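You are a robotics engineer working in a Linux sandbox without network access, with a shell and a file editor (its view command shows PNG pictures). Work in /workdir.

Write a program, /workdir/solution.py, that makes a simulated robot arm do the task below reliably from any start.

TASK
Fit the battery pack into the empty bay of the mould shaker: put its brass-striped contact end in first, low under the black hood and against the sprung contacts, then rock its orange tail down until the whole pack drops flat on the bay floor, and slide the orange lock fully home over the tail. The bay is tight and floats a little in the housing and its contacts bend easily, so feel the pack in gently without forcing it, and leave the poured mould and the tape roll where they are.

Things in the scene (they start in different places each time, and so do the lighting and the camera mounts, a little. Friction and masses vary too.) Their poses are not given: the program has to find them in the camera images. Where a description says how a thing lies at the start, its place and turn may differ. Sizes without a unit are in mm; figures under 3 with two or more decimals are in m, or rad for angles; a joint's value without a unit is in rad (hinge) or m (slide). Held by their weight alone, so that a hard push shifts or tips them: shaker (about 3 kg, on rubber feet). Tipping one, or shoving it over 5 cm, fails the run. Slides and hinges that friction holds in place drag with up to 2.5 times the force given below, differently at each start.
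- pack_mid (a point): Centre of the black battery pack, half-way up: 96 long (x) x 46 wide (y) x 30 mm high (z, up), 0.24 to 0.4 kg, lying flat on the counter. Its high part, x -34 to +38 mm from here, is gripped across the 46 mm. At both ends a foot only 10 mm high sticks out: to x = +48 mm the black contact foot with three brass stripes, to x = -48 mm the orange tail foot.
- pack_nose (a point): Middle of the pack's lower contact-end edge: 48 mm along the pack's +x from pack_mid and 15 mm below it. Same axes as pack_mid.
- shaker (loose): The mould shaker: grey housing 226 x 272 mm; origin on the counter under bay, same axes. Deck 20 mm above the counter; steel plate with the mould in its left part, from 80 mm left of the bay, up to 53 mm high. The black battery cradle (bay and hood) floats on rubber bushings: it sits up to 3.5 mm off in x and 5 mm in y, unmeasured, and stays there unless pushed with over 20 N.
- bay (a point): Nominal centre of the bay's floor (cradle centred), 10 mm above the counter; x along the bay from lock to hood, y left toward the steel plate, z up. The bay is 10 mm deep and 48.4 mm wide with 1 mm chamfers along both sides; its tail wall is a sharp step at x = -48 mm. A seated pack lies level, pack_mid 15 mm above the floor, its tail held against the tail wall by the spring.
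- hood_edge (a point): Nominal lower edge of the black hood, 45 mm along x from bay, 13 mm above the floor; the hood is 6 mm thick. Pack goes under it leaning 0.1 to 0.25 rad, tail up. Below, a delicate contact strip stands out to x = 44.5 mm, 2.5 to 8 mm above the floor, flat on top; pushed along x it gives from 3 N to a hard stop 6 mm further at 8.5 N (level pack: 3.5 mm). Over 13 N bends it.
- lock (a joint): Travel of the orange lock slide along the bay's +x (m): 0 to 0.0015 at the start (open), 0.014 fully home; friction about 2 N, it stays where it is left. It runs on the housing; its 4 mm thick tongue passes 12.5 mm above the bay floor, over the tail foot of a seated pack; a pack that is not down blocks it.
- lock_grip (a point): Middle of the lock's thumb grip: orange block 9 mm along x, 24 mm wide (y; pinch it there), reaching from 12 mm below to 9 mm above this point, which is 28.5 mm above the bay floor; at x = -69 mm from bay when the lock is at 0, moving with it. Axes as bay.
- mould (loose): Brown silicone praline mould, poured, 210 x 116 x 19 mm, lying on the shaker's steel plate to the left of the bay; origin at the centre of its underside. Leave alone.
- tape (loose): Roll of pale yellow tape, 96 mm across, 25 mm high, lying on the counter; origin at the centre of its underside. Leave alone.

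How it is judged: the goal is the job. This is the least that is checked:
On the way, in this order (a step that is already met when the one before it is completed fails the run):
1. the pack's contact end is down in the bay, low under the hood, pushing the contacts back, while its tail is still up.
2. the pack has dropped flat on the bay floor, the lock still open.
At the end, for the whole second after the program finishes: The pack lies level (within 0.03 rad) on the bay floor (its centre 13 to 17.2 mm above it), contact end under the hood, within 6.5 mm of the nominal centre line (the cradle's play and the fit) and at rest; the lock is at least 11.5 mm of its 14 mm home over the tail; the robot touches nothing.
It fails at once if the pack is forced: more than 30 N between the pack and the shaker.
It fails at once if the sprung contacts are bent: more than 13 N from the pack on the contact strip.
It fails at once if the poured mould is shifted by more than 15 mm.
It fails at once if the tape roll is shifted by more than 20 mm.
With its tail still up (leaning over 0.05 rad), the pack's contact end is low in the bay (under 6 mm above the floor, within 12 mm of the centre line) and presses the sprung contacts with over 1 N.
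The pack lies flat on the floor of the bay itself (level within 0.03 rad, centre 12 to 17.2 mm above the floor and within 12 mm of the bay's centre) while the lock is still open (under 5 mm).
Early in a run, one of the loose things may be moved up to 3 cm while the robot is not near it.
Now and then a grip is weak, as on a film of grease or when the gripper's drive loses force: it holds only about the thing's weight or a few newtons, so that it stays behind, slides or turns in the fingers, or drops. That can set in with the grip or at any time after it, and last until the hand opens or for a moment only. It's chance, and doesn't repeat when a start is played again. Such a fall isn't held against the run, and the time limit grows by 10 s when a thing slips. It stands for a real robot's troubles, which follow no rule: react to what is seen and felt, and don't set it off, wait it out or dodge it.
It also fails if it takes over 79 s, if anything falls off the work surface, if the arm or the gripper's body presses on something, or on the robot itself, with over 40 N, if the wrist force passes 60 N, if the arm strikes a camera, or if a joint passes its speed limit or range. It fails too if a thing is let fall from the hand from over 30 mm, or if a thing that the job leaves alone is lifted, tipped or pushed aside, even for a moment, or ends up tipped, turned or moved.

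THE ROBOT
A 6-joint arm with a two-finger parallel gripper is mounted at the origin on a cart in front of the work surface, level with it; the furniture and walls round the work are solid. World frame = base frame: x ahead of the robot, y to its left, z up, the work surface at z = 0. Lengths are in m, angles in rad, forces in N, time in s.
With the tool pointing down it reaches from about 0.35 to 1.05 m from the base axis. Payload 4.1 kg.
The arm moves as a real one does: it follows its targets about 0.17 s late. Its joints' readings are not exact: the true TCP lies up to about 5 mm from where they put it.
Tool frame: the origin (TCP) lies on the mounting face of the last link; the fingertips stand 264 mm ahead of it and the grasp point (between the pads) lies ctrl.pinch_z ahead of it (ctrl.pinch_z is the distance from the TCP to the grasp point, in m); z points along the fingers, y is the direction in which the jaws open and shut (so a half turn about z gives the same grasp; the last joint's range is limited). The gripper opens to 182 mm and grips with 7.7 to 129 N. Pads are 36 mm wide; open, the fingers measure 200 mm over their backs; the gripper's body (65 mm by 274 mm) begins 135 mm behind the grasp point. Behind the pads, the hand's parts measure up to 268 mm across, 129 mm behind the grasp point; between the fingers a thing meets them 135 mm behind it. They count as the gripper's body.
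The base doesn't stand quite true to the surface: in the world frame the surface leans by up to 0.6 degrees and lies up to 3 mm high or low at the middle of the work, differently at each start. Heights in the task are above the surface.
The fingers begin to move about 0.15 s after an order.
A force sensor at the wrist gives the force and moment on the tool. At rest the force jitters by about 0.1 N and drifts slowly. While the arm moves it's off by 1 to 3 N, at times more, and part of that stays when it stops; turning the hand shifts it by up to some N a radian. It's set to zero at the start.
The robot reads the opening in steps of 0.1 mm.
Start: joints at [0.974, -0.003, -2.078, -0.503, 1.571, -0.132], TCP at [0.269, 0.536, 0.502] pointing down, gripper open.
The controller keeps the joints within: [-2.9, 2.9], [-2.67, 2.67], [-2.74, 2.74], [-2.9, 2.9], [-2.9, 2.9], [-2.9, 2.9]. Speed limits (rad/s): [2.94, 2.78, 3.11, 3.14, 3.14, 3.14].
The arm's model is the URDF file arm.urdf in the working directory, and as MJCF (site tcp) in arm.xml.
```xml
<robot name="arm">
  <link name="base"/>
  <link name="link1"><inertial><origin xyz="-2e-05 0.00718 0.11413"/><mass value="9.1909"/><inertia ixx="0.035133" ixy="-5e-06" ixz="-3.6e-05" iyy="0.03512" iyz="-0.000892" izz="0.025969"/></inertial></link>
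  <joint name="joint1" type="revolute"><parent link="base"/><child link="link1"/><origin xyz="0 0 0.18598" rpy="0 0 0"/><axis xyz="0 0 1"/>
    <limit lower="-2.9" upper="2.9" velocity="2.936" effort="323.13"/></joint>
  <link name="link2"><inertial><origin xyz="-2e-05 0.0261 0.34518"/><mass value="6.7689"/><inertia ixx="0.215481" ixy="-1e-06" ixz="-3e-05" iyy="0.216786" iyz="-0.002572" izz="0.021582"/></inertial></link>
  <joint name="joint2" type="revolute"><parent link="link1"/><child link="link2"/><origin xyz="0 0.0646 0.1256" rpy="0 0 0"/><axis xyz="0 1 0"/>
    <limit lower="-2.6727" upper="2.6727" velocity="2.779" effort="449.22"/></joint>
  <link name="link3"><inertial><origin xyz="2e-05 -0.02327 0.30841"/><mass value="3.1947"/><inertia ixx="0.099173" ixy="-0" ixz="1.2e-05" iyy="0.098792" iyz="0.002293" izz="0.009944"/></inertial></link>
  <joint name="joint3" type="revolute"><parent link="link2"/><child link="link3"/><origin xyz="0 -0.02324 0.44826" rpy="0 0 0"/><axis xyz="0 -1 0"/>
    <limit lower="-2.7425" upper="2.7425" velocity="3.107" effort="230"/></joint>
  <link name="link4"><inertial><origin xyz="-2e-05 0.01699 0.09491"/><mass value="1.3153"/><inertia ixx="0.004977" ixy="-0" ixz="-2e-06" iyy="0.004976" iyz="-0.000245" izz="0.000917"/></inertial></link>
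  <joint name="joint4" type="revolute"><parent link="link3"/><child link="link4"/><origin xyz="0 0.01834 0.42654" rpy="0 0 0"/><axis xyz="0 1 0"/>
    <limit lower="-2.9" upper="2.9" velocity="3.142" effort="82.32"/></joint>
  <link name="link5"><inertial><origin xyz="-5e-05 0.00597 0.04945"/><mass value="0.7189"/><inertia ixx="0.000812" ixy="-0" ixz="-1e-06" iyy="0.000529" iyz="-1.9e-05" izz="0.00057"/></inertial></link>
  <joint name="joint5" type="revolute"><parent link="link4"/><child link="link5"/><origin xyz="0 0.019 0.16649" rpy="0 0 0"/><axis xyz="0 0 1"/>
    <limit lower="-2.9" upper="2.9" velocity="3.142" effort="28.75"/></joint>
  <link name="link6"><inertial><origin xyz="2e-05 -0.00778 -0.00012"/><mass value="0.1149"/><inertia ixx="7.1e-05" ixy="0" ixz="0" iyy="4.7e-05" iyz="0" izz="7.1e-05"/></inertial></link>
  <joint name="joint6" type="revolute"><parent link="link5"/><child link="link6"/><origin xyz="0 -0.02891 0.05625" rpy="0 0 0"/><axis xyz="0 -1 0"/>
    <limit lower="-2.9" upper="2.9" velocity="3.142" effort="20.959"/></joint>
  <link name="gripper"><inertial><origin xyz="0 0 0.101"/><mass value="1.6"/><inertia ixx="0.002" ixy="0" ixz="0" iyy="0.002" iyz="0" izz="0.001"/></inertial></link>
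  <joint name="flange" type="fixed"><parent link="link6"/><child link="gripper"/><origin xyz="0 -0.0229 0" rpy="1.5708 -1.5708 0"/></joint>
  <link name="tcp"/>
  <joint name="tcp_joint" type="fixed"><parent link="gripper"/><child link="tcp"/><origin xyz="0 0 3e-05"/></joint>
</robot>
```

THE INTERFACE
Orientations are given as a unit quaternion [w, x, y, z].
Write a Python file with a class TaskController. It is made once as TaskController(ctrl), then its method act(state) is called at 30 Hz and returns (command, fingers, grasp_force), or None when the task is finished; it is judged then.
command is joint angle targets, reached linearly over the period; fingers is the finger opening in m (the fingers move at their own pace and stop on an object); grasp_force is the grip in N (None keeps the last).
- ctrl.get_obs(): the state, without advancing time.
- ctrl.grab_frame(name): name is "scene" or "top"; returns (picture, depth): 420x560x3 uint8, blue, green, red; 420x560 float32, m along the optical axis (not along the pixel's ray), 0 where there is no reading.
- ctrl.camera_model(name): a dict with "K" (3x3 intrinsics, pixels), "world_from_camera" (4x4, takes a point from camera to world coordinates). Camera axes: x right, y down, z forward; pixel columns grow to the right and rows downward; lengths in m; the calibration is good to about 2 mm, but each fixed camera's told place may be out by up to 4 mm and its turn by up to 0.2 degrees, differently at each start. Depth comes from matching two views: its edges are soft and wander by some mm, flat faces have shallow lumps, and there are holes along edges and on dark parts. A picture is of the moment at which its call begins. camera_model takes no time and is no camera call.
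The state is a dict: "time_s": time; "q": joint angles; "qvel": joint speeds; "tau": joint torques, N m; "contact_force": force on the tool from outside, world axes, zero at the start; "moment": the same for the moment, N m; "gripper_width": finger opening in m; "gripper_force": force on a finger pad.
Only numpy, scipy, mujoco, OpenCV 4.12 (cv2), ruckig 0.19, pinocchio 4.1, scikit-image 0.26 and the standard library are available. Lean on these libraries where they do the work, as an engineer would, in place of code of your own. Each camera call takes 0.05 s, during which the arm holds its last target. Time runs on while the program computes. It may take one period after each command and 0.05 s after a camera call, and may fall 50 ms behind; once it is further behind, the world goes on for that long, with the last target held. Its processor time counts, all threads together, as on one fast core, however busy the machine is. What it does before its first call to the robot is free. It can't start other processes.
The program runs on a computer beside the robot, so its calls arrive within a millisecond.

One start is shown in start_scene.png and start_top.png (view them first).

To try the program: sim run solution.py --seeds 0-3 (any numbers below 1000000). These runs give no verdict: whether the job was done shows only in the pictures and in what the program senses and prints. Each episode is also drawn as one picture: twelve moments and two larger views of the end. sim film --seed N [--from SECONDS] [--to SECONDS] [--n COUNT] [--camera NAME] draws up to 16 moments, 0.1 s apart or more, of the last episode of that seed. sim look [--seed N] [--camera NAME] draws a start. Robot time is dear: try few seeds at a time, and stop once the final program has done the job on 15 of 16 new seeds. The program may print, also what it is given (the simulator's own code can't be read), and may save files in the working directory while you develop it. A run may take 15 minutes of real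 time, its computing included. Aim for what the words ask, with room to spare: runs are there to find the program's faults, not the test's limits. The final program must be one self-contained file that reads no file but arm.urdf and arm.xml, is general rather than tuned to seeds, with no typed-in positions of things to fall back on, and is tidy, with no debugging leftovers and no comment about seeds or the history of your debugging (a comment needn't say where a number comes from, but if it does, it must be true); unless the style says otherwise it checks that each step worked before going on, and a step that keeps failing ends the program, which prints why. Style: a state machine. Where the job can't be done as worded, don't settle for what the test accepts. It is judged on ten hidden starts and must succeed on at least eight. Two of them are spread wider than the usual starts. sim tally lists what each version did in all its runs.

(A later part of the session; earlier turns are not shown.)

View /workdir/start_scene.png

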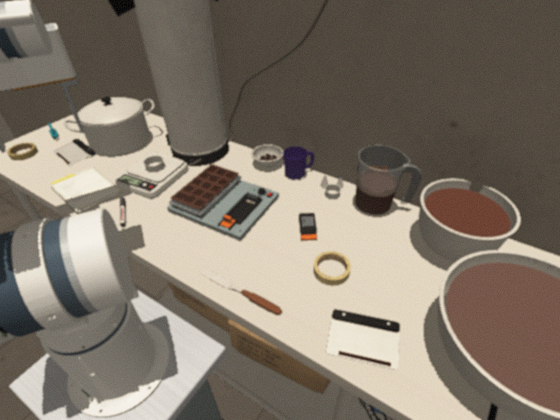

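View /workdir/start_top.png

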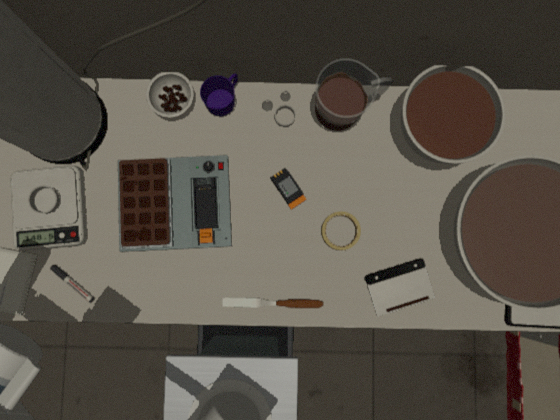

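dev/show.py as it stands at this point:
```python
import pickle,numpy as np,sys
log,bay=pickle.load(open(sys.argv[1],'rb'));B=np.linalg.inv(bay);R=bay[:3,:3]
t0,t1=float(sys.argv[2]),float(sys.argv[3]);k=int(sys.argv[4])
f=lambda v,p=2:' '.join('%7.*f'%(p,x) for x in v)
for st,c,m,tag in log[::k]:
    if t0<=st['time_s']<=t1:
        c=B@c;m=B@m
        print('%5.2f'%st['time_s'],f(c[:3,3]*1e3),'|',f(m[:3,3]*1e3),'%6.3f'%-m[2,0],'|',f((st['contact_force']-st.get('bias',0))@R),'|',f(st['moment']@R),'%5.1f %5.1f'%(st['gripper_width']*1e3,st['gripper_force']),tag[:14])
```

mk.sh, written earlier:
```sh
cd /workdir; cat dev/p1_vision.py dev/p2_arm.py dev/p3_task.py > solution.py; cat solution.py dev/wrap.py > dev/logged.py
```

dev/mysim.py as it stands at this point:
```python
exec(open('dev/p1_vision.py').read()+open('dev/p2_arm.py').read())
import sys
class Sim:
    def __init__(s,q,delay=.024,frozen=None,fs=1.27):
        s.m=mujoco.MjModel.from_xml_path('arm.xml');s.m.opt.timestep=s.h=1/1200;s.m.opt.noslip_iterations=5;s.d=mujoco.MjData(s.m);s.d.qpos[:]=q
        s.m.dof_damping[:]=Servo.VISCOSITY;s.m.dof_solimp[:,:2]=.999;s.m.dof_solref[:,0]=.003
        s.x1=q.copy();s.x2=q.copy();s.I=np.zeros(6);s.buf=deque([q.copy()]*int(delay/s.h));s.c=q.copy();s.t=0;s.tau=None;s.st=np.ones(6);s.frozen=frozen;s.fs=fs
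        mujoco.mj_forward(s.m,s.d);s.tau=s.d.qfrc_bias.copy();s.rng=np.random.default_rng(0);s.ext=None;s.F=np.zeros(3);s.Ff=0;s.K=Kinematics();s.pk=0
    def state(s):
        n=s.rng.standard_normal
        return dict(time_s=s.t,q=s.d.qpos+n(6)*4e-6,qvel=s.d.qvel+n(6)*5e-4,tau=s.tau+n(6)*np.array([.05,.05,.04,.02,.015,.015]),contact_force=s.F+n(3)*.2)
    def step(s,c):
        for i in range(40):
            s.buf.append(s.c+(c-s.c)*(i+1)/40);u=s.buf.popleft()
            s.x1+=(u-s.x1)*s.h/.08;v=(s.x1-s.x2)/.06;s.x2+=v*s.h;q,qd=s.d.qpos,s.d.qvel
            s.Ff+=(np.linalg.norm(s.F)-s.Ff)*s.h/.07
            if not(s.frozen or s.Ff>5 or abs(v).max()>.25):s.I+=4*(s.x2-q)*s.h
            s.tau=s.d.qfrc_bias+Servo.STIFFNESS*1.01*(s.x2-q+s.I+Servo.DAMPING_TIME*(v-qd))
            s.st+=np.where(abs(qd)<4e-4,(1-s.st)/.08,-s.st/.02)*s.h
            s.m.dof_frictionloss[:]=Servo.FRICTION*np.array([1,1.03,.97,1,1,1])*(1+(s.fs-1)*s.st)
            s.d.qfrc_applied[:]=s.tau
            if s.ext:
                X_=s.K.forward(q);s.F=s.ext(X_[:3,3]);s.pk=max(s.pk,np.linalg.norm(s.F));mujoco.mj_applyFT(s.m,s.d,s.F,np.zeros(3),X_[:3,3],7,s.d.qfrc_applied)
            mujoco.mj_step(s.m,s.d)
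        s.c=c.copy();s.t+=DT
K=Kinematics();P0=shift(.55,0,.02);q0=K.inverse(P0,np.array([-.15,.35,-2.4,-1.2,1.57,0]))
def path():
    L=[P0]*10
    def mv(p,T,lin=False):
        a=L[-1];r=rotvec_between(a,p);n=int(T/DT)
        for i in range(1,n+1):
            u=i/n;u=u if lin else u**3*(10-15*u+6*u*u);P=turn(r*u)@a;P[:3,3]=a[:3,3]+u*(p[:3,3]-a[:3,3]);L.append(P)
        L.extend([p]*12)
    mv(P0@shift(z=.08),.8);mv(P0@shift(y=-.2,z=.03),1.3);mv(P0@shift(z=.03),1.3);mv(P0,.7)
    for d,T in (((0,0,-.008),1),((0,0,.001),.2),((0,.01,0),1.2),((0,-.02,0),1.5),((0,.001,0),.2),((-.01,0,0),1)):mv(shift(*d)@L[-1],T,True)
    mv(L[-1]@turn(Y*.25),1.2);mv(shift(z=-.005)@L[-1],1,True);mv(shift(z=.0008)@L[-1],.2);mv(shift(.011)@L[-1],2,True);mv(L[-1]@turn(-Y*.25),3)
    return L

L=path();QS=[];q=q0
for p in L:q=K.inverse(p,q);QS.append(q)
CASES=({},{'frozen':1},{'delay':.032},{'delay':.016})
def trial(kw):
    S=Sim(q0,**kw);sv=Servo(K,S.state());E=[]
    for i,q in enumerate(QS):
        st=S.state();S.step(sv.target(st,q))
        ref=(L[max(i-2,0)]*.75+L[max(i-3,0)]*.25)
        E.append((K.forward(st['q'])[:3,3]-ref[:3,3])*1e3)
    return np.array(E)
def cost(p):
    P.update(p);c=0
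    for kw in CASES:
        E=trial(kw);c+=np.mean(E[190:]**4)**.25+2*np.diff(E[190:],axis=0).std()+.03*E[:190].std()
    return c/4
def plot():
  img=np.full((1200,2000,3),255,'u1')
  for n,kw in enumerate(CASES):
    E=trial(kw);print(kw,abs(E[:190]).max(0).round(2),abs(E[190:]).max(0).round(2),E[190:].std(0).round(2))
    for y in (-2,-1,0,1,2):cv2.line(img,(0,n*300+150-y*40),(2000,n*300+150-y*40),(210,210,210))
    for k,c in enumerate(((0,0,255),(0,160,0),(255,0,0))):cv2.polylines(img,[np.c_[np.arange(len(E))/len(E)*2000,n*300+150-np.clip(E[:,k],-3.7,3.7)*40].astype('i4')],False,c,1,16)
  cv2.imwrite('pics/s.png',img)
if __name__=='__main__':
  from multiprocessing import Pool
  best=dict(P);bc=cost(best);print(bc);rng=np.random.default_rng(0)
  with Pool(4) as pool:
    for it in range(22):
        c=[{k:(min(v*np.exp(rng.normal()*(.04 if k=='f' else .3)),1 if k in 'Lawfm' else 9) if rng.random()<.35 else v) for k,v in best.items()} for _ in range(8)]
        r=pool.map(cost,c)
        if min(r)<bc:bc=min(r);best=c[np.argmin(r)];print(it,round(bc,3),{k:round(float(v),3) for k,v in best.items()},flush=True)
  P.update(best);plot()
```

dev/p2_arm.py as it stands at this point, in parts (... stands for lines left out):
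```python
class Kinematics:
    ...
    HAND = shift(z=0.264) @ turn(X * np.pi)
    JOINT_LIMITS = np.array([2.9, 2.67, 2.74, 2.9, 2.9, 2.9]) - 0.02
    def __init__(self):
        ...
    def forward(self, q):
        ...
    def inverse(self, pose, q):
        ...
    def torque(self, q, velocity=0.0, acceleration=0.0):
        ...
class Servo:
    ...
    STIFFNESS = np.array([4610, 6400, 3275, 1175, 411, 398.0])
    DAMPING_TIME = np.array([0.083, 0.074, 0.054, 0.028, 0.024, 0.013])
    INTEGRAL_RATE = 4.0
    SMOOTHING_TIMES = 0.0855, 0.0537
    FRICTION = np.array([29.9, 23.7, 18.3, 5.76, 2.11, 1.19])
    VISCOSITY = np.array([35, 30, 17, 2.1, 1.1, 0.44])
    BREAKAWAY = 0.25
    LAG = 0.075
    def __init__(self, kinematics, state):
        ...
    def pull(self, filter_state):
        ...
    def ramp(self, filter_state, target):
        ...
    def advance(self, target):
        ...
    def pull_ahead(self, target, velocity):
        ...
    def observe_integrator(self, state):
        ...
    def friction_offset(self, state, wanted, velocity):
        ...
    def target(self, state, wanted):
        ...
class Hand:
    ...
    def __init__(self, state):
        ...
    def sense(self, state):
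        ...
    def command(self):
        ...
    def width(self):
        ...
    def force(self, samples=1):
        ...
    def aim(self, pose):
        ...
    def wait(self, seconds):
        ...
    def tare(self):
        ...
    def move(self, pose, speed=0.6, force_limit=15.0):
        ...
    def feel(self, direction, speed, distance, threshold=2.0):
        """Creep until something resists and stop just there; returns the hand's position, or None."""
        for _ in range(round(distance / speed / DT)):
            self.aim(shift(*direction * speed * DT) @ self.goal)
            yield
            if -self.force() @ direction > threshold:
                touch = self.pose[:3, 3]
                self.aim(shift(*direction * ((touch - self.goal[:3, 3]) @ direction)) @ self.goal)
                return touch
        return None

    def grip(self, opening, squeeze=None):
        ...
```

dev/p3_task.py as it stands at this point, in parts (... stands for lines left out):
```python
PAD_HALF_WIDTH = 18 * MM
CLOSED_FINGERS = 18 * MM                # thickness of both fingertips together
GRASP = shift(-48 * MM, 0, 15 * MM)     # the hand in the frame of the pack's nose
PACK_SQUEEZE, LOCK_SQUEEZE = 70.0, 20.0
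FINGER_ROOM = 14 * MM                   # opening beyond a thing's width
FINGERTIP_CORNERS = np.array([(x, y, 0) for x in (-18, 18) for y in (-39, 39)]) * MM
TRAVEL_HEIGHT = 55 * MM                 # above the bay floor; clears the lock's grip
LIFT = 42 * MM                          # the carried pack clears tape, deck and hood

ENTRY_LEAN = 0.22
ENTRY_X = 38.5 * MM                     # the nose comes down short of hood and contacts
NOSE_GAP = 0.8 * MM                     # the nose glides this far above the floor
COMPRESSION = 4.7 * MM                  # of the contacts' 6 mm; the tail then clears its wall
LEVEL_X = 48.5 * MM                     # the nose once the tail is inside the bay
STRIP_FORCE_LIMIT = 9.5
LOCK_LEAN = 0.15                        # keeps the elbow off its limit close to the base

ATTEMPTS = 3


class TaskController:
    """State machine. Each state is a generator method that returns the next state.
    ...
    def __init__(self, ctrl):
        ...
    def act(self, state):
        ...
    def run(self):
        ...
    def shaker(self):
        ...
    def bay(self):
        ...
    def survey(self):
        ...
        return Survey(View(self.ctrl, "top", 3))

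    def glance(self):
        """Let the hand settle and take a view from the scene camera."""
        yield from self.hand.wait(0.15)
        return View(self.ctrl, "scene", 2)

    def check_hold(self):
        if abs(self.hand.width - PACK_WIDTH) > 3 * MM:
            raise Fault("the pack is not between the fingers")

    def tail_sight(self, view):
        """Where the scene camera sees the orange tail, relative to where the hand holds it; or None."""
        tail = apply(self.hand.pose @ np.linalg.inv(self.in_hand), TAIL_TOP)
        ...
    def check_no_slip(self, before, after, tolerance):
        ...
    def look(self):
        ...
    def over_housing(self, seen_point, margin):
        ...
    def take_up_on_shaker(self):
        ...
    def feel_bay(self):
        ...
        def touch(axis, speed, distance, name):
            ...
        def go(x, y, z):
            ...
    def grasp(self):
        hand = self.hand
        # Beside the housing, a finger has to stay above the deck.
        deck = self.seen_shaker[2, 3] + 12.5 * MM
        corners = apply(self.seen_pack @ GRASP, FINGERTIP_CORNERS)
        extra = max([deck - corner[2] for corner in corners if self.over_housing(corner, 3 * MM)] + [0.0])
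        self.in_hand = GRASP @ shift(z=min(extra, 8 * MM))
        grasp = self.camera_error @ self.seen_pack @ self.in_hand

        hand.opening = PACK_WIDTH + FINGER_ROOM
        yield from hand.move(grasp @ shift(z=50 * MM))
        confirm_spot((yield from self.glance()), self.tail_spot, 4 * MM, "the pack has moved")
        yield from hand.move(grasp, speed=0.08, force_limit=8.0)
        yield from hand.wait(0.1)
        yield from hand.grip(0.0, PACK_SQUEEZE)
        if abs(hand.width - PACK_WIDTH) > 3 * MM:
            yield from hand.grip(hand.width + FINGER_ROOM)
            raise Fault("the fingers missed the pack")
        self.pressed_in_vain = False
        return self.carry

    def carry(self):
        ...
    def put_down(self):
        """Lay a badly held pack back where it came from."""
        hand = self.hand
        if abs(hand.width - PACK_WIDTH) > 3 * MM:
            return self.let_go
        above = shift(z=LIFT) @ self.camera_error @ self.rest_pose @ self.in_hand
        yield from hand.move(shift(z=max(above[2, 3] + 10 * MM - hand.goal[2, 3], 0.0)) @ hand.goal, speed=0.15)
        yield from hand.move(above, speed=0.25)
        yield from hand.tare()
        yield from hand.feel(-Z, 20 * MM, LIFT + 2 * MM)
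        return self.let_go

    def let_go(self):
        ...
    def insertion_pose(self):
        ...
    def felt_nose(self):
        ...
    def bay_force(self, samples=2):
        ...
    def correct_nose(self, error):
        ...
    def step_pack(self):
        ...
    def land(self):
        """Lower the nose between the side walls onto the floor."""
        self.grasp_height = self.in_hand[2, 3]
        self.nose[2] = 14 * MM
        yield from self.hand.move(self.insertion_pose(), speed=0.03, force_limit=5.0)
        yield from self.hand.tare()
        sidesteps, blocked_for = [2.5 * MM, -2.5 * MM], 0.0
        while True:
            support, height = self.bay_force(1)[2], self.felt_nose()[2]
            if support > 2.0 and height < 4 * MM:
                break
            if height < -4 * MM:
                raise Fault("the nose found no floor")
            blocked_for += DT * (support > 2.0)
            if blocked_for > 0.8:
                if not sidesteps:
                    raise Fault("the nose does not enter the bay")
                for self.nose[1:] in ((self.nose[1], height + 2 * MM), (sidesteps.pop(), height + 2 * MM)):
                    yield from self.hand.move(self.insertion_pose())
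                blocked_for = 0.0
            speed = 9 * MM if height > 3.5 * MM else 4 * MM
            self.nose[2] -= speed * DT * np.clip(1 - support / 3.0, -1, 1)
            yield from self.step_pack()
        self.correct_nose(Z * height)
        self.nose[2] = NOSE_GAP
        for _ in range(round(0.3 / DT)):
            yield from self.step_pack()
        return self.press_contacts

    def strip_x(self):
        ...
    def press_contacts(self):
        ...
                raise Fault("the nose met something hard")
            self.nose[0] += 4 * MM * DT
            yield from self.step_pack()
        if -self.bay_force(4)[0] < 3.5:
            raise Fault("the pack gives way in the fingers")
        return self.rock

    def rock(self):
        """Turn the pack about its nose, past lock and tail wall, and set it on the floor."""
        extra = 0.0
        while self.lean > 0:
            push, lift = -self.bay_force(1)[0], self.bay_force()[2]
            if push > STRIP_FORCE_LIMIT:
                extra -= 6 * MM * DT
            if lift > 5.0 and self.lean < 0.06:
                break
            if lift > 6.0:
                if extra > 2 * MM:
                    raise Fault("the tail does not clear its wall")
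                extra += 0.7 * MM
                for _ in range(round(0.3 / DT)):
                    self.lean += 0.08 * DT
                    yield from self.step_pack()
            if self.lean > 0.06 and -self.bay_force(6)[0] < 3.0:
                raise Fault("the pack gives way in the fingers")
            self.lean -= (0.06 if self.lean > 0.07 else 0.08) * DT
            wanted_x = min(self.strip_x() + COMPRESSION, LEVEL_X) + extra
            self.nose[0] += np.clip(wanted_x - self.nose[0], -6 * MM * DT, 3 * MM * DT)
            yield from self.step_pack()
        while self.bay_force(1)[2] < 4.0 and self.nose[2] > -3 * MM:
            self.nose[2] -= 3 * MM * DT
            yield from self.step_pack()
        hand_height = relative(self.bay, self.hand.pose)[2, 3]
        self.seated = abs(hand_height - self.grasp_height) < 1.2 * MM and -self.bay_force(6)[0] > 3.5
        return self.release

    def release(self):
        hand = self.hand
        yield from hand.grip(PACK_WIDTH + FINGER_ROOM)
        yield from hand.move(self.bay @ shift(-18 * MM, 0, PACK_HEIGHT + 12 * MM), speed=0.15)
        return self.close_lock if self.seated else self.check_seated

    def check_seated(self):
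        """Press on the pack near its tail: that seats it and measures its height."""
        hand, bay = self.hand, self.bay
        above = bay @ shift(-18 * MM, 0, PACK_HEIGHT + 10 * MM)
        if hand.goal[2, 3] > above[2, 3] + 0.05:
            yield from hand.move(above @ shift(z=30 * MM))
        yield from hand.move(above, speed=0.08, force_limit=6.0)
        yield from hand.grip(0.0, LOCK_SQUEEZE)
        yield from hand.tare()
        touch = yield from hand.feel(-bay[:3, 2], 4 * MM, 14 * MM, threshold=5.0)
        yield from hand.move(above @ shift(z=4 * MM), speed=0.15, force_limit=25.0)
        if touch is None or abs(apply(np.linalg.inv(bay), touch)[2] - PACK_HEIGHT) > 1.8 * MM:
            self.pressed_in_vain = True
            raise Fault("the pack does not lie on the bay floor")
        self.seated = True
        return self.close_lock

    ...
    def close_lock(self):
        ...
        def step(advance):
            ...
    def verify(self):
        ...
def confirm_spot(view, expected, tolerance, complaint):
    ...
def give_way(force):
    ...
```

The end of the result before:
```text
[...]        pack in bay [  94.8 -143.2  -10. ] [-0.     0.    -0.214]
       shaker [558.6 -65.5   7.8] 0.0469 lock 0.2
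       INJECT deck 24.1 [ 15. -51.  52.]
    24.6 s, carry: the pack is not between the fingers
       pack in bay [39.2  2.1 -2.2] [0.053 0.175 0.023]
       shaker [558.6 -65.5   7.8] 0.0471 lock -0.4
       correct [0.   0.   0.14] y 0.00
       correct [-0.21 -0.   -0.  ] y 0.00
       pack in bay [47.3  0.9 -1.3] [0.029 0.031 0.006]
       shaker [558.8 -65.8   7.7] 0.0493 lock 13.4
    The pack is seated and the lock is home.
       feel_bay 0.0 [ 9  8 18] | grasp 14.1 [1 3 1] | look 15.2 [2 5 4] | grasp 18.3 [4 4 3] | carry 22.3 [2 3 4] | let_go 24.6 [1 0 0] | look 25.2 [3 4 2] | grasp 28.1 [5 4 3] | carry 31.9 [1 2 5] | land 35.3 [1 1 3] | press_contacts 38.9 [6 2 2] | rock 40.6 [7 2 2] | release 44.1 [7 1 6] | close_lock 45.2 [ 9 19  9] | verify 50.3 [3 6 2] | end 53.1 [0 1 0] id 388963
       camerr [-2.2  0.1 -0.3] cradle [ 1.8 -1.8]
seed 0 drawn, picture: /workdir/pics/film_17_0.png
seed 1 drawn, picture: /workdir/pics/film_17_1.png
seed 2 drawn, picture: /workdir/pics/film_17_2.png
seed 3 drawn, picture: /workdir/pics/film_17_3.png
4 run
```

```bash
cd /workdir; python dev/show.py data/run_384761.pkl 49.3 50.4 1 | cut -c1-140;  python dev/show.py data/run_400673.pkl 47.9 48.8 1 | cut -c1-140; python dev/show.py data/run_384761.pkl 38.2 40.2 3 | cut -c1-140; sim film --seed 0 --from 24 --to 35 --n 12
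```

View /workdir/pics/film_17_0.png

```text
49.32   48.52   -0.15    0.77 |   48.32    0.11    0.66  0.075 |   -6.98    0.54   -0.90 |    0.09    1.83   -0.02  45.6  69.9 rock
49.35   48.52   -0.15    0.77 |   48.32    0.11    0.65  0.073 |   -7.05    0.39   -0.78 |    0.09    1.84   -0.02  45.6  69.9 rock
49.38   48.52   -0.15    0.77 |   48.32    0.11    0.65  0.071 |   -6.76    0.13   -1.00 |    0.11    1.85   -0.01  45.6  69.9 rock
49.42   48.52   -0.15    0.77 |   48.38    0.11    0.70  0.069 |   -6.57    0.49   -1.17 |    0.10    1.87   -0.02  45.6  69.9 rock
49.45   48.52   -0.15    0.77 |   48.46    0.11    0.75  0.066 |   -6.37    0.22   -1.82 |    0.11    1.86   -0.02  45.6  69.9 rock
49.48   48.52   -0.15    0.77 |   48.39    0.11    0.71  0.063 |   -6.92    0.19   -1.84 |    0.11    1.87   -0.02  45.6  69.9 rock
49.52   48.52   -0.15    0.77 |   48.32    0.11    0.66  0.060 |   -6.46    0.18   -0.93 |    0.10    1.86   -0.01  45.6  69.9 rock
49.55   48.52   -0.15    0.77 |   48.31    0.11    0.65  0.058 |   -6.41    0.43   -0.71 |    0.12    1.85   -0.02  45.6  69.9 rock
49.58   48.52   -0.15    0.77 |   48.32    0.11    0.65  0.055 |   -6.23    0.40   -0.70 |    0.12    1.86   -0.02  45.6  69.9 rock
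49.62   48.52   -0.15    0.77 |   48.32    0.11    0.65  0.052 |   -6.60    0.57   -0.84 |    0.12    1.87   -0.01  45.6  69.9 rock
49.65   48.52   -0.15    0.77 |   48.32    0.11    0.65  0.050 |   -6.58    0.91   -0.67 |    0.13    1.86   -0.02  45.6  69.9 rock
49.68   48.52   -0.15    0.77 |   48.32    0.11    0.66  0.047 |   -6.56    0.72   -0.74 |    0.13    1.87   -0.02  45.6  69.9 rock
49.72   48.52   -0.15    0.77 |   48.30    0.12    0.64  0.044 |   -6.17    0.71   -0.77 |    0.13    1.87   -0.01  45.6  69.9 rock
49.75   48.52   -0.15    0.77 |   48.29    0.11    0.64  0.042 |   -6.50    0.56   -0.54 |    0.14    1.87   -0.02  45.6  69.9 rock
49.78   48.52   -0.15    0.77 |   48.28    0.21    0.64  0.039 |   -6.83   -0.44   -0.91 |   -0.14    1.87   -0.04  45.6  69.9 rock
49.82   48.52   -0.15    0.77 |   48.27    0.29    0.64  0.036 |   -6.59   -1.27   -0.71 |   -0.43    1.87   -0.06  45.6  69.9 rock
49.85   48.52   -0.16    0.77 |   48.27    0.29    0.64  0.034 |   -6.65   -1.23   -1.00 |   -0.42    1.87   -0.06  45.6  69.9 rock
49.88   48.52   -0.16    0.77 |   48.28    0.18    0.64  0.031 |   -6.52   -0.35   -0.49 |   -0.10    1.88   -0.03  45.6  69.9 rock
49.92   48.52   -0.16    0.77 |   48.30   -0.00    0.64  0.028 |   -6.43    1.07   -0.69 |    0.34    1.90    0.02  45.6  69.9 rock
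49.95   48.52   -0.16    0.77 |   48.33    0.07    0.65  0.026 |   -6.39    0.96   -0.01 |    0.23    1.96    0.00  45.6  69.9 rock
49.98   48.52   -0.16    0.77 |   48.42    0.07    0.73  0.023 |   -7.03    0.52    3.25 |    0.21    2.25    0.01  45.6  69.9 rock
50.02   48.52   -0.16    0.77 |   48.57    0.07    0.85  0.020 |   -7.93    0.49    4.31 |    0.24    2.44    0.01  45.6  69.9 rock
50.05   48.52   -0.16    0.77 |   48.70    0.07    0.98  0.017 |   -8.17    0.39    5.21 |    0.24    2.68   -0.00  45.6  69.9 rock
50.08   48.52   -0.16    0.77 |   48.81    0.07    1.08  0.014 |   -9.07    0.62    7.11 |    0.26    2.93    0.01  45.6  69.9 release
50.12   48.52   -0.16    0.77 |   48.93    0.06    1.20  0.011 |   -9.48    0.77    9.14 |    0.27    3.15    0.00  45.6  69.9 release
50.15   48.52   -0.16    0.77 |   48.88    0.06    1.18  0.009 |   -8.01    0.75   11.93 |    0.20    2.60    0.00  45.6  69.9 release
50.18   48.52   -0.16    0.77 |   48.88    0.05    1.17  0.009 |   -6.97    0.48   11.50 |    0.18    2.51   -0.00  45.6  69.9 release
50.22   48.52   -0.16    0.77 |   48.87    0.06    1.16  0.009 |   -6.74    0.61   11.39 |    0.19    2.45   -0.01  45.6  69.9 release
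50.25   48.52   -0.16    0.77 |   48.92    0.03    1.18  0.009 |    0.00   -0.89    1.88 |   -0.10   -0.05    0.01  46.6   0.0 release
50.28   48.52   -0.16    0.77 |   49.24    0.03    1.34  0.009 |    0.36    0.23    3.64 |    0.02   -0.07   -0.01  51.1   0.0 release
50.32   48.52   -0.16    0.77 |   49.42    0.03    1.34  0.009 |   -0.04    0.25    2.81 |    0.01   -0.03   -0.01  55.6   0.0 release
50.35   48.52   -0.16    0.77 |   49.54    0.05    1.35  0.009 |   -0.08   -0.09    2.87 |    0.00    0.00   -0.02  57.8   0.0 release
50.38   48.52   -0.16    0.77 |   49.55    0.06    1.36  0.009 |   -0.43    0.19    2.73 |    0.00    0.00   -0.01  58.9   0.0 release
47.91  -18.01   -0.22   31.59 |  -17.74   -0.50   32.01 -0.000 |    0.11    0.27    0.04 |   -0.09   -0.11   -0.04   0.4   0.0 check_seated
47.94  -18.01   -0.22   31.46 |  -17.69   -0.50   31.91 -0.000 |    0.06    0.22    0.36 |   -0.09   -0.10   -0.05   0.4   0.0 check_seated
47.98  -18.01   -0.22   31.32 |  -17.64   -0.50   31.80 -0.001 |   -0.02    0.32    0.03 |   -0.08   -0.11   -0.03   0.4   0.0 check_seated
48.01  -18.01   -0.22   31.19 |  -17.60   -0.50   31.69 -0.001 |   -0.30    0.29    0.09 |   -0.08   -0.12   -0.05   0.4   0.0 check_seated
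48.04  -18.01   -0.22   31.06 |  -17.54   -0.50   31.58 -0.001 |    0.01    0.08    0.38 |   -0.08   -0.11   -0.05   0.4   0.0 check_seated
48.08  -18.01   -0.22   30.92 |  -17.50   -0.50   31.48 -0.001 |   -0.13    0.21    0.07 |   -0.09   -0.13   -0.04   0.4   0.0 check_seated
48.11  -18.01   -0.22   30.79 |  -17.45   -0.50   31.37 -0.001 |    0.20    0.08   -0.00 |   -0.09   -0.11   -0.03   0.4   0.0 check_seated
48.14  -18.01   -0.22   30.66 |  -17.41   -0.49   31.25 -0.001 |   -0.31    0.10    0.02 |   -0.10   -0.11   -0.04   0.4   0.0 check_seated
48.17  -18.01   -0.22   30.52 |  -17.41   -0.50   31.13 -0.001 |    0.83    0.02    0.46 |   -0.09   -0.17   -0.04   0.4   0.0 check_seated
48.21  -18.01   -0.22   30.39 |  -17.74   -0.51   30.82 -0.000 |    0.40   -0.17    0.40 |   -0.10   -0.13   -0.04   0.4   0.0 check_seated
48.24  -18.01   -0.22   30.26 |  -18.16   -0.52   30.45  0.000 |   -0.33   -0.21    0.04 |   -0.09   -0.10   -0.04   0.4   0.0 check_seated
48.27  -18.01   -0.22   30.12 |  -18.35   -0.53   30.21  0.001 |   -0.44   -0.17    0.29 |   -0.09   -0.13   -0.03   0.4   0.2 check_seated
48.31  -18.01   -0.22   29.99 |  -18.29   -0.53   30.11  0.000 |   -0.66   -0.15    1.51 |   -0.12    0.10   -0.05   0.4   0.6 check_seated
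48.34  -18.01   -0.22   29.86 |  -18.24   -0.54   30.01  0.000 |   -2.95   -0.37    4.58 |   -0.27    0.78   -0.05   0.4   2.3 check_seated
48.38  -18.01   -0.22   29.94 |  -18.18   -0.54   29.93  0.000 |   -6.14   -0.49    9.87 |   -0.33    1.68   -0.06   0.4   4.7 check_seated
48.41  -18.01   -0.22   30.01 |  -18.11   -0.53   29.87  0.000 |   -9.13   -0.49   13.87 |   -0.37    2.58   -0.05   0.4   6.8 check_seated
48.44  -18.01   -0.22   30.19 |  -18.12   -0.53   29.83  0.000 |  -10.11   -0.74   15.50 |   -0.36    2.76   -0.05   0.4   7.7 check_seated
48.48  -18.01   -0.22   30.55 |  -18.11   -0.53   29.86  0.000 |   -9.67   -0.74   13.75 |   -0.36    2.66   -0.05   0.4   7.1 check_seated
48.51  -18.01   -0.22   31.14 |  -18.06   -0.53   29.98 -0.000 |   -8.06   -1.01    8.79 |   -0.36    2.19   -0.06   0.4   4.4 check_seated
48.54  -18.01   -0.22   31.99 |  -18.02   -0.52   30.19 -0.000 |    0.52    0.31    0.67 |   -0.07   -0.21   -0.05   0.4   0.0 check_seated
48.58  -18.01   -0.22   33.08 |  -18.43   -0.53   30.30  0.001 |   -0.17   -0.12    0.36 |   -0.10   -0.15   -0.04   0.4   0.0 check_seated
48.61  -18.01   -0.22   34.33 |  -18.83   -0.54   30.67  0.002 |   -0.60   -0.69   -0.99 |   -0.10   -0.03   -0.04   0.4   0.0 check_seated
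48.64  -18.01   -0.22   35.68 |  -18.52   -0.53   31.85  0.002 |    0.24   -0.82   -1.13 |   -0.09   -0.08   -0.04   0.4   0.0 check_seated
48.67  -18.01   -0.22   37.10 |  -17.81   -0.50   33.62  0.001 |    0.94   -0.51    0.04 |   -0.08   -0.16   -0.04   0.4   0.0 check_seated
48.71  -18.01   -0.22   38.50 |  -17.44   -0.48   35.35 -0.001 |    0.52   -0.52    0.76 |   -0.07   -0.17   -0.04   0.4   0.0 check_seated
48.74  -18.01   -0.22   39.85 |  -17.64   -0.47   36.74 -0.001 |    0.18   -0.28    0.09 |   -0.08   -0.12   -0.04   0.4   0.0 check_seated
48.77  -18.01   -0.22   41.07 |  -18.05   -0.48   37.97  0.000 |   -0.18   -0.01   -0.64 |   -0.08   -0.10   -0.03   0.4   0.0 check_seated
38.28   -4.15    0.44   21.91 |   -4.15   -0.03   21.93  0.141 |   -0.06   -0.41    2.77 |    0.01   -0.26   -0.01  60.0   0.0 grasp
38.38   -4.15    0.44   21.91 |   -4.14   -0.03   21.96  0.141 |   -0.01    0.12    2.83 |    0.00   -0.24   -0.01  54.5   0.0 grasp
38.48   -4.15    0.44   21.91 |   -4.13    0.04   21.97  0.141 |    0.26    0.06    2.92 |   -0.06   -0.27    0.00  45.6  69.9 carry
38.58   -4.09    0.44   22.05 |   -4.13    0.03   21.97  0.141 |    0.44   -0.18    3.78 |   -0.05   -0.31    0.00  45.6  69.9 carry
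38.68   -3.86    0.44   22.57 |   -4.07    0.04   22.10  0.145 |   -0.56    0.26    0.73 |    0.01   -0.28   -0.02  45.6  69.9 carry
38.78   -3.55    0.44   23.29 |   -4.00    0.04   22.50  0.156 |    0.52    0.22    1.42 |   -0.01   -0.55   -0.01  45.6  69.9 carry
38.88   -3.24    0.44   24.02 |   -3.69    0.83   23.31  0.169 |   -0.28    0.07    0.45 |   -0.03   -0.45   -0.02  45.6  69.9 carry
38.98   -2.93    0.44   24.75 |   -3.47    0.85   24.17  0.182 |    0.36   -0.04   -0.14 |    0.00   -0.46   -0.01  45.6  69.9 carry
39.08   -2.62    0.44   25.48 |   -3.22    0.84   24.69  0.196 |   -0.07    0.17   -0.81 |    0.01   -0.49   -0.01  45.6  69.9 carry
39.18   -2.39    0.44   26.03 |   -2.62    0.83   25.71  0.208 |   -0.20    0.46   -0.33 |   -0.00   -0.52   -0.01  45.6  69.9 carry
39.28   -2.32    0.44   26.20 |   -1.76    0.60   26.55  0.215 |    0.27    0.00   -0.75 |    0.03   -0.60   -0.03  45.6  69.9 carry
39.38   -2.32    0.44   26.20 |   -1.92    0.29   26.50  0.217 |   -0.14   -0.16   -0.45 |    0.01   -0.53   -0.02  45.6  69.9 carry
39.48   -2.75    0.44   26.20 |   -1.95    0.65   26.44  0.217 |   -0.06    0.28   -0.33 |    0.08   -0.54   -0.03  45.6  69.9 carry
39.58   -3.92    0.44   26.20 |   -2.91    0.78   26.02  0.219 |    0.33   -0.36   -0.52 |    0.00   -0.62   -0.00  45.6  69.9 carry
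39.68   -4.89    0.44   26.20 |   -4.15    0.81   26.14  0.218 |    0.35   -0.10   -0.11 |   -0.00   -0.59   -0.01  45.6  69.9 carry
39.78   -5.05    0.44   26.20 |   -5.04    0.84   26.10  0.218 |    0.08    0.10   -0.28 |   -0.00   -0.53   -0.01  45.6  69.9 carry
39.88   -5.05    0.44   26.65 |   -5.15    0.84   26.04  0.219 |    0.03    0.31   -0.57 |   -0.00   -0.54   -0.00  45.6  69.9 carry
39.98   -5.05    0.47   29.77 |   -5.34    0.84   26.56  0.219 |    0.82   -0.03   -0.57 |   -0.00   -0.65   -0.00  45.6  69.9 carry
40.08   -5.03    0.54   37.33 |   -5.97    0.90   30.08  0.220 |   -0.44   -0.26   -0.87 |    0.00   -0.60   -0.01  45.6  69.9 carry
40.18   -5.01    0.63   47.49 |   -5.75    0.97   38.83  0.220 |   -0.25   -1.15   -1.68 |    0.00   -0.56   -0.02  45.6  69.9 carry
picture: /workdir/pics/part_0_0.png
```

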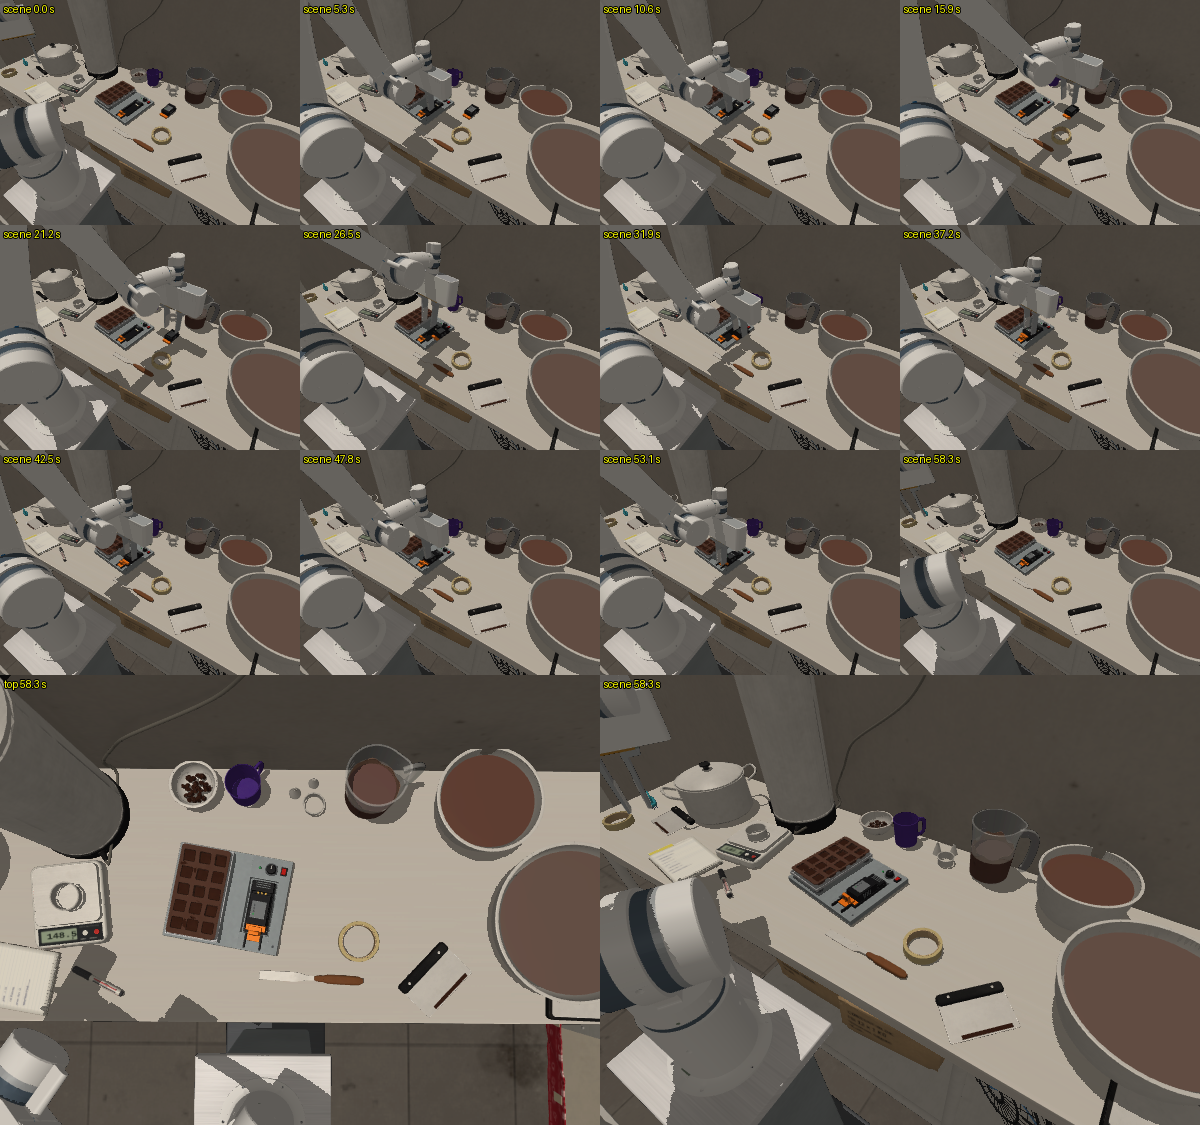

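```bash
cd /workdir; python - <<'E'
exec(open('dev/ed.py').read())
T='dev/p3_task.py'
sub('dev/p2_arm.py',[("((touch - self.goal[:3, 3]) @ direction))","((touch - self.goal[:3, 3]) @ direction - 1 * MM))"),
("and stop just there; returns the hand's position, or None.","and back off at once; returns where it touched, or None.")])
between(T,'    def rock(self)','    def release','''    def rock(self):
        """Turn the pack about its nose, past lock and tail wall, and set it on the floor."""
        extra, catches, least_push = 0.0, 0, np.inf
        while self.lean > 0:
            push, lift = -self.bay_force(6)[0], self.bay_force(1)[2]
            if self.lean < ENTRY_LEAN - 0.04:
                least_push = min(least_push, push)
            if self.lean > TAIL_INSIDE_LEAN and push < 3.0:
                raise Fault("the pack gives way in the fingers")
            if -self.bay_force(1)[0] > STRIP_FORCE_LIMIT:
                extra -= 6 * MM * DT
            if self.lean < TAIL_INSIDE_LEAN and lift > 4.0:
                self.lean += 0.01
                yield from self.step_pack()
                break
            if lift > 6.0:
                # The tail has come down on its wall: lift it off and press the nose in further.
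                catches, extra = catches + 1, extra + 0.8 * MM
                self.lean += 0.025
                for _ in range(round(0.3 / DT)):
                    yield from self.step_pack()
                if catches > ATTEMPTS:
                    raise Fault("the tail does not clear its wall")
            self.lean -= 0.06 * DT
            wanted_x = min(self.strip_x() + COMPRESSION, LEVEL_X) + extra
            self.nose[0] += np.clip(wanted_x - self.nose[0], -6 * MM * DT, 3 * MM * DT)
            yield from self.step_pack()
        while self.bay_force(1)[2] < 3.5 and self.nose[2] > -3 * MM:
            self.nose[2] -= 3 * MM * DT
            yield from self.step_pack()
        # A pack that stayed put in the fingers meets the floor at the height at which it was gripped.
        hand_height = relative(self.bay, self.hand.pose)[2, 3]
        self.seated = abs(hand_height - self.grasp_height) < 1.2 * MM and least_push > 4.8 and not catches
        return self.release

''')
sub(T,[('threshold=5.0','threshold=3.0'),
('STRIP_FORCE_LIMIT = 9.5\n','TAIL_INSIDE_LEAN = 0.06\nSTRIP_FORCE_LIMIT = 9.5\n'),
('''        if abs(hand.width - PACK_WIDTH) > 3 * MM:
            yield from hand.grip(hand.width + FINGER_ROOM)
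            raise Fault("the fingers missed the pack")''','''        if not self.holds_pack() or hand.state["gripper_force"] < PACK_SQUEEZE / 3:
            yield from hand.grip(max(hand.width, PACK_WIDTH) + FINGER_ROOM)
            raise Fault("the fingers have no firm hold of the pack")'''),
('''    def check_hold(self):
        if abs(self.hand.width - PACK_WIDTH) > 3 * MM:''','''    def holds_pack(self):
        return abs(self.hand.width - PACK_WIDTH) < 3 * MM

    def check_hold(self):
        if not self.holds_pack():'''),
('''        """Lay a badly held pack back where it came from."""
        hand = self.hand
        if abs(hand.width - PACK_WIDTH) > 3 * MM:
''','''        """Lay a badly held pack back where it came from, unless it is lost or already rests in the bay."""
        hand = self.hand
        nose = self.felt_nose()
        if not self.holds_pack() or np.linalg.norm(nose - [ENTRY_X, 0, -4 * MM]) < 4 * MM:
'''),
('''                if not sidesteps:
''','''                if not sidesteps:
                    self.bay_felt = False
'''),
('''                for self.nose[1:] in ((self.nose[1], height + 2 * MM), (sidesteps.pop(), height + 2 * MM)):
                    yield from self.hand.move(self.insertion_pose())
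''','''                self.nose[2] = height + 2 * MM
                yield from self.hand.move(self.insertion_pose())
                self.nose[1] = sidesteps.pop()
                yield from self.hand.move(self.insertion_pose())
'''),
])
E
sh dev/mk.sh
cat >> dev/inj.py <<'E'
_inj0=inject;_J=set()
def inject(s,tag,st,r):
    global COMPRESSION,LEVEL_X
    k=int(abs(s.ctrl.camera_model('top')['world_from_camera'][0,3])*1e6)
    for m in EXTRA.get(k,[]):
        if m in _J:continue
        if m=='side' and tag=='carry':s.cradle=s.cradle@shift(y=.003);_J.add(m)
        if m=='catch' and tag=='land':COMPRESSION=.003;LEVEL_X=.0468;_J.add(m)
        if m=='false' and tag=='carry' and s.hand.pose[2,3]>.05:
            s.switch_spot=s.switch_spot+.01;_J.add(m)
    return _inj0(s,tag,st,r)
E
(cat dev/logged.py dev/inj.py; echo "MODES={412462:'lock',378516:'late',388963:'beside'};EXTRA={412462:['side','catch'],378516:['false']}") > dev/injected.py; sim run dev/injected.py --seeds 3-5 | grep -v -e spot -e 'feel [0-9]\.'
```

```text
seed 3: ran (30.52 s, 0.68 s of it while the program computed)
  peaks (forces smoothed over 0.04 s; joint_speed as a share of its limit): {'wrist_N': 14.7, 'joint_speed': 0.44}
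  printed:
       shaker [558.6 -65.5   7.8] 0.0469 lock 0.2
       feel 12.8 [-1. -0. -0.] [-32.22   0.35   3.22]
    15.1 s, grasp: the pack has moved
       pack in bay [  94.8 -143.3  -10. ] [ 0.    -0.    -0.214]
       shaker [558.6 -65.5   7.8] 0.0469 lock 0.4
       INJECT beside 23.7 [  44. -123.   47.]
    24.6 s, carry: the pack is not between the fingers
    28.0 s, look: the pack is not in sight, face up
    28.0 s, look: the pack is not in sight, face up
    28.0 s, look: the pack is not in sight, face up
    Giving up: look failed 3 times.
       feel_bay 0.0 [ 8  9 16] | grasp 14.1 [1 3 1] | look 15.1 [2 4 3] | grasp 18.2 [4 4 3] | carry 22.3 [2 3 4] | let_go 24.6 [0 0 0] | look 25.2 [3 4 3] | end 28.0 [0 0 0] id 388963
       camerr [-2.2  0.2 -0.3] cradle [ 1.8 -1.8]
seed 4: stopped at 79.03 s: the program stopped with an error, or used up its computing time (79.03 s, 0.71 s of it while the program computed)
  peaks (forces smoothed over 0.04 s; joint_speed as a share of its limit): {'wrist_N': 14.84, 'joint_speed': 0.53}
  printed:
    Traceback (most recent call last):
      File "/workdir/dev/injected.py", line 1060, in act
        _pk.dump((_FR,{n:s.ctrl.camera_model(n) for n in('top','scene')}),open('data/fr_%d.pkl'%k,'wb'))
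        ~~~~~~~~^^^^^^^^^^^^^^^^^^^^^^^^^^^^^^^^^^^^^^^^^^^^^^^^^^^^^^^^^^^^^^^^^^^^^^^^^^^^^^^^^^^^^^^^
    OSError: [Errno 27] File too large
       shaker [511.2 -64.7   9.9] -0.1496 lock 2.0
       feel 11.7 [-1.   0.1  0. ] [-27.76  -2.87   5.59]
    14.2 s, grasp: the pack has moved
       pack in bay [  42.1 -197.8  -10. ] [-0.    -0.     0.392]
       shaker [511.2 -64.6   9.9] -0.1494 lock 2.0
       correct [0.  0.  3.5] y -2.50
       correct [-2.92 -0.   -0.  ] y -2.50
    30.4 s, rock: the pack gives way in the fingers
       pack in bay [43.1 -2.6  0.1] [-0.006  0.164 -0.002]
       shaker [511.1 -64.6  10. ] -0.1497 lock 2.2
    38.0 s, carry: the hand ran into something
       feel 42.5 [-0. -0. -1.] [  -1.57 -218.76    5.39]
       pack in bay [  43.5 -200.4  -10. ] [-0.     0.     0.389]
       shaker [511.2 -64.6  10. ] -0.1495 lock 2.0
       correct [-0.   -0.   -0.32] y -2.14
       correct [0.92 0.   0.  ] y -2.14
       feel 69.2 [-0. -0. -1.] [-18.08   0.    29.86]
       INJECT lock 72.6 [-74.  -4.  24.]
    73.2 s, close_lock: the fingers missed the lock
       pack in bay [48.2 -1.6  1.5] [ 0.027 -0.02   0.002]
       shaker [511.1 -64.6  10. ] -0.1493 lock 2.2
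       feel_bay 0.0 [ 9 10 16] | grasp 13.0 [3 4 2] | look 14.2 [4 6 3] | grasp 17.3 [3 4 3] | carry 21.4 [2 4 5] | land 24.0 [2 2 8] | press_contacts 29.4 [4 1 3] | rock 30.1 [6 1 3] | let_go 30.4 [1 1 3] | look 30.7 [4 4 7] | grasp 33.5 [3 4 8] | carry 37.4 [2 6 8] | put_down 38.0 [4 8 3] | let_go 42.5 [ 4  1 20] | look 42.9 [3 4 6] | grasp 46.0 [3 3 6] | carry 50.1 [2 3 6] | land 52.7 [3 4 3] | press_contacts 57.4 [4 1 2] | rock 58.9 [ 8  2 11] | release 64.2 [7 1 5] | check_seated 65.4 [1 1 6] | close_lock 69.9 [ 2 15  3] | look 73.2 [4 6 3] | close_lock 76.0 [4 5 3] id 412462
       camerr [ 1.7 -3.6  2.1] cradle [-1.2  4.8]
seed 5: stopped at 62.74 s: the program stopped with an error, or used up its computing time (62.74 s, 0.82 s of it while the program computed)
  peaks (forces smoothed over 0.04 s; joint_speed as a share of its limit): {'wrist_N': 21.83, 'joint_speed': 0.47}
  printed:
    Traceback (most recent call last):
      File "/workdir/dev/injected.py", line 1060, in act
        _pk.dump((_FR,{n:s.ctrl.camera_model(n) for n in('top','scene')}),open('data/fr_%d.pkl'%k,'wb'))
        ~~~~~~~~^^^^^^^^^^^^^^^^^^^^^^^^^^^^^^^^^^^^^^^^^^^^^^^^^^^^^^^^^^^^^^^^^^^^^^^^^^^^^^^^^^^^^^^^
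    OSError: [Errno 27] File too large
       shaker [545.3  21.2   5. ] -0.0712 lock 0.6
       feel 11.8 [-1.   0.1  0. ] [-32.28  -2.72   8.08]
    14.2 s, grasp: the pack has moved
       pack in bay [  18.9 -134.2  -10. ] [ 0.  -0.   0.1]
       shaker [545.3  21.1   5. ] -0.0709 lock 0.6
    23.4 s, carry: the shaker has moved
       feel 27.2 [-0. -0. -1.] [ -28.63 -138.87    4.76]
       pack in bay [  19.3 -134.4  -10. ] [-0.    -0.     0.096]
       shaker [545.3  21.1   5. ] -0.071 lock 0.6
       correct [-0.   -0.   -0.22] y 0.00
       correct [-0.48 -0.   -0.  ] y 0.00
       INJECT late 44.2 [ 1. -0. 20.]
    44.5 s, rock: the pack gives way in the fingers
       pack in bay [47.1 -2.4  0.8] [-0.056  0.001 -0.023]
       shaker [545.2  21.2   5.1] -0.071 lock 0.6
       feel 54.0 [-0.  0. -1.] [-17.61   0.47  29.88]
       pack in bay [46.4 -2.9 -0.4] [-0.078  0.025 -0.023]
       shaker [545.3  21.1   5. ] -0.0709 lock 13.4
    The pack is seated and the lock is home.
       feel_bay 0.0 [ 6  5 13] | grasp 13.1 [2 3 2] | look 14.2 [4 3 3] | grasp 17.1 [5 5 4] | carry 21.1 [2 4 5] | put_down 23.4 [2 2 6] | let_go 27.2 [ 6  2 27] | look 27.6 [4 3 6] | grasp 30.5 [4 3 6] | carry 34.4 [2 3 3] | land 36.6 [1 1 3] | press_contacts 40.3 [6 2 1] | rock 42.0 [8 2 4] | let_go 44.5 [1 1 4] | look 44.9 [5 3 7] | check_seated 47.6 [6 4 9] | close_lock 54.7 [10  7  9] | verify 59.8 [4 3 3] | end 62.5 [2 1 0] id 378516
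       camerr [-2.5 -2.9  4.3] cradle [ 2.8 -4.2]
seed 3 drawn, picture: /workdir/pics/film_20_3.png
seed 4 drawn, picture: /workdir/pics/film_20_4.png
seed 5 drawn, picture: /workdir/pics/film_20_5.png
3 run
```

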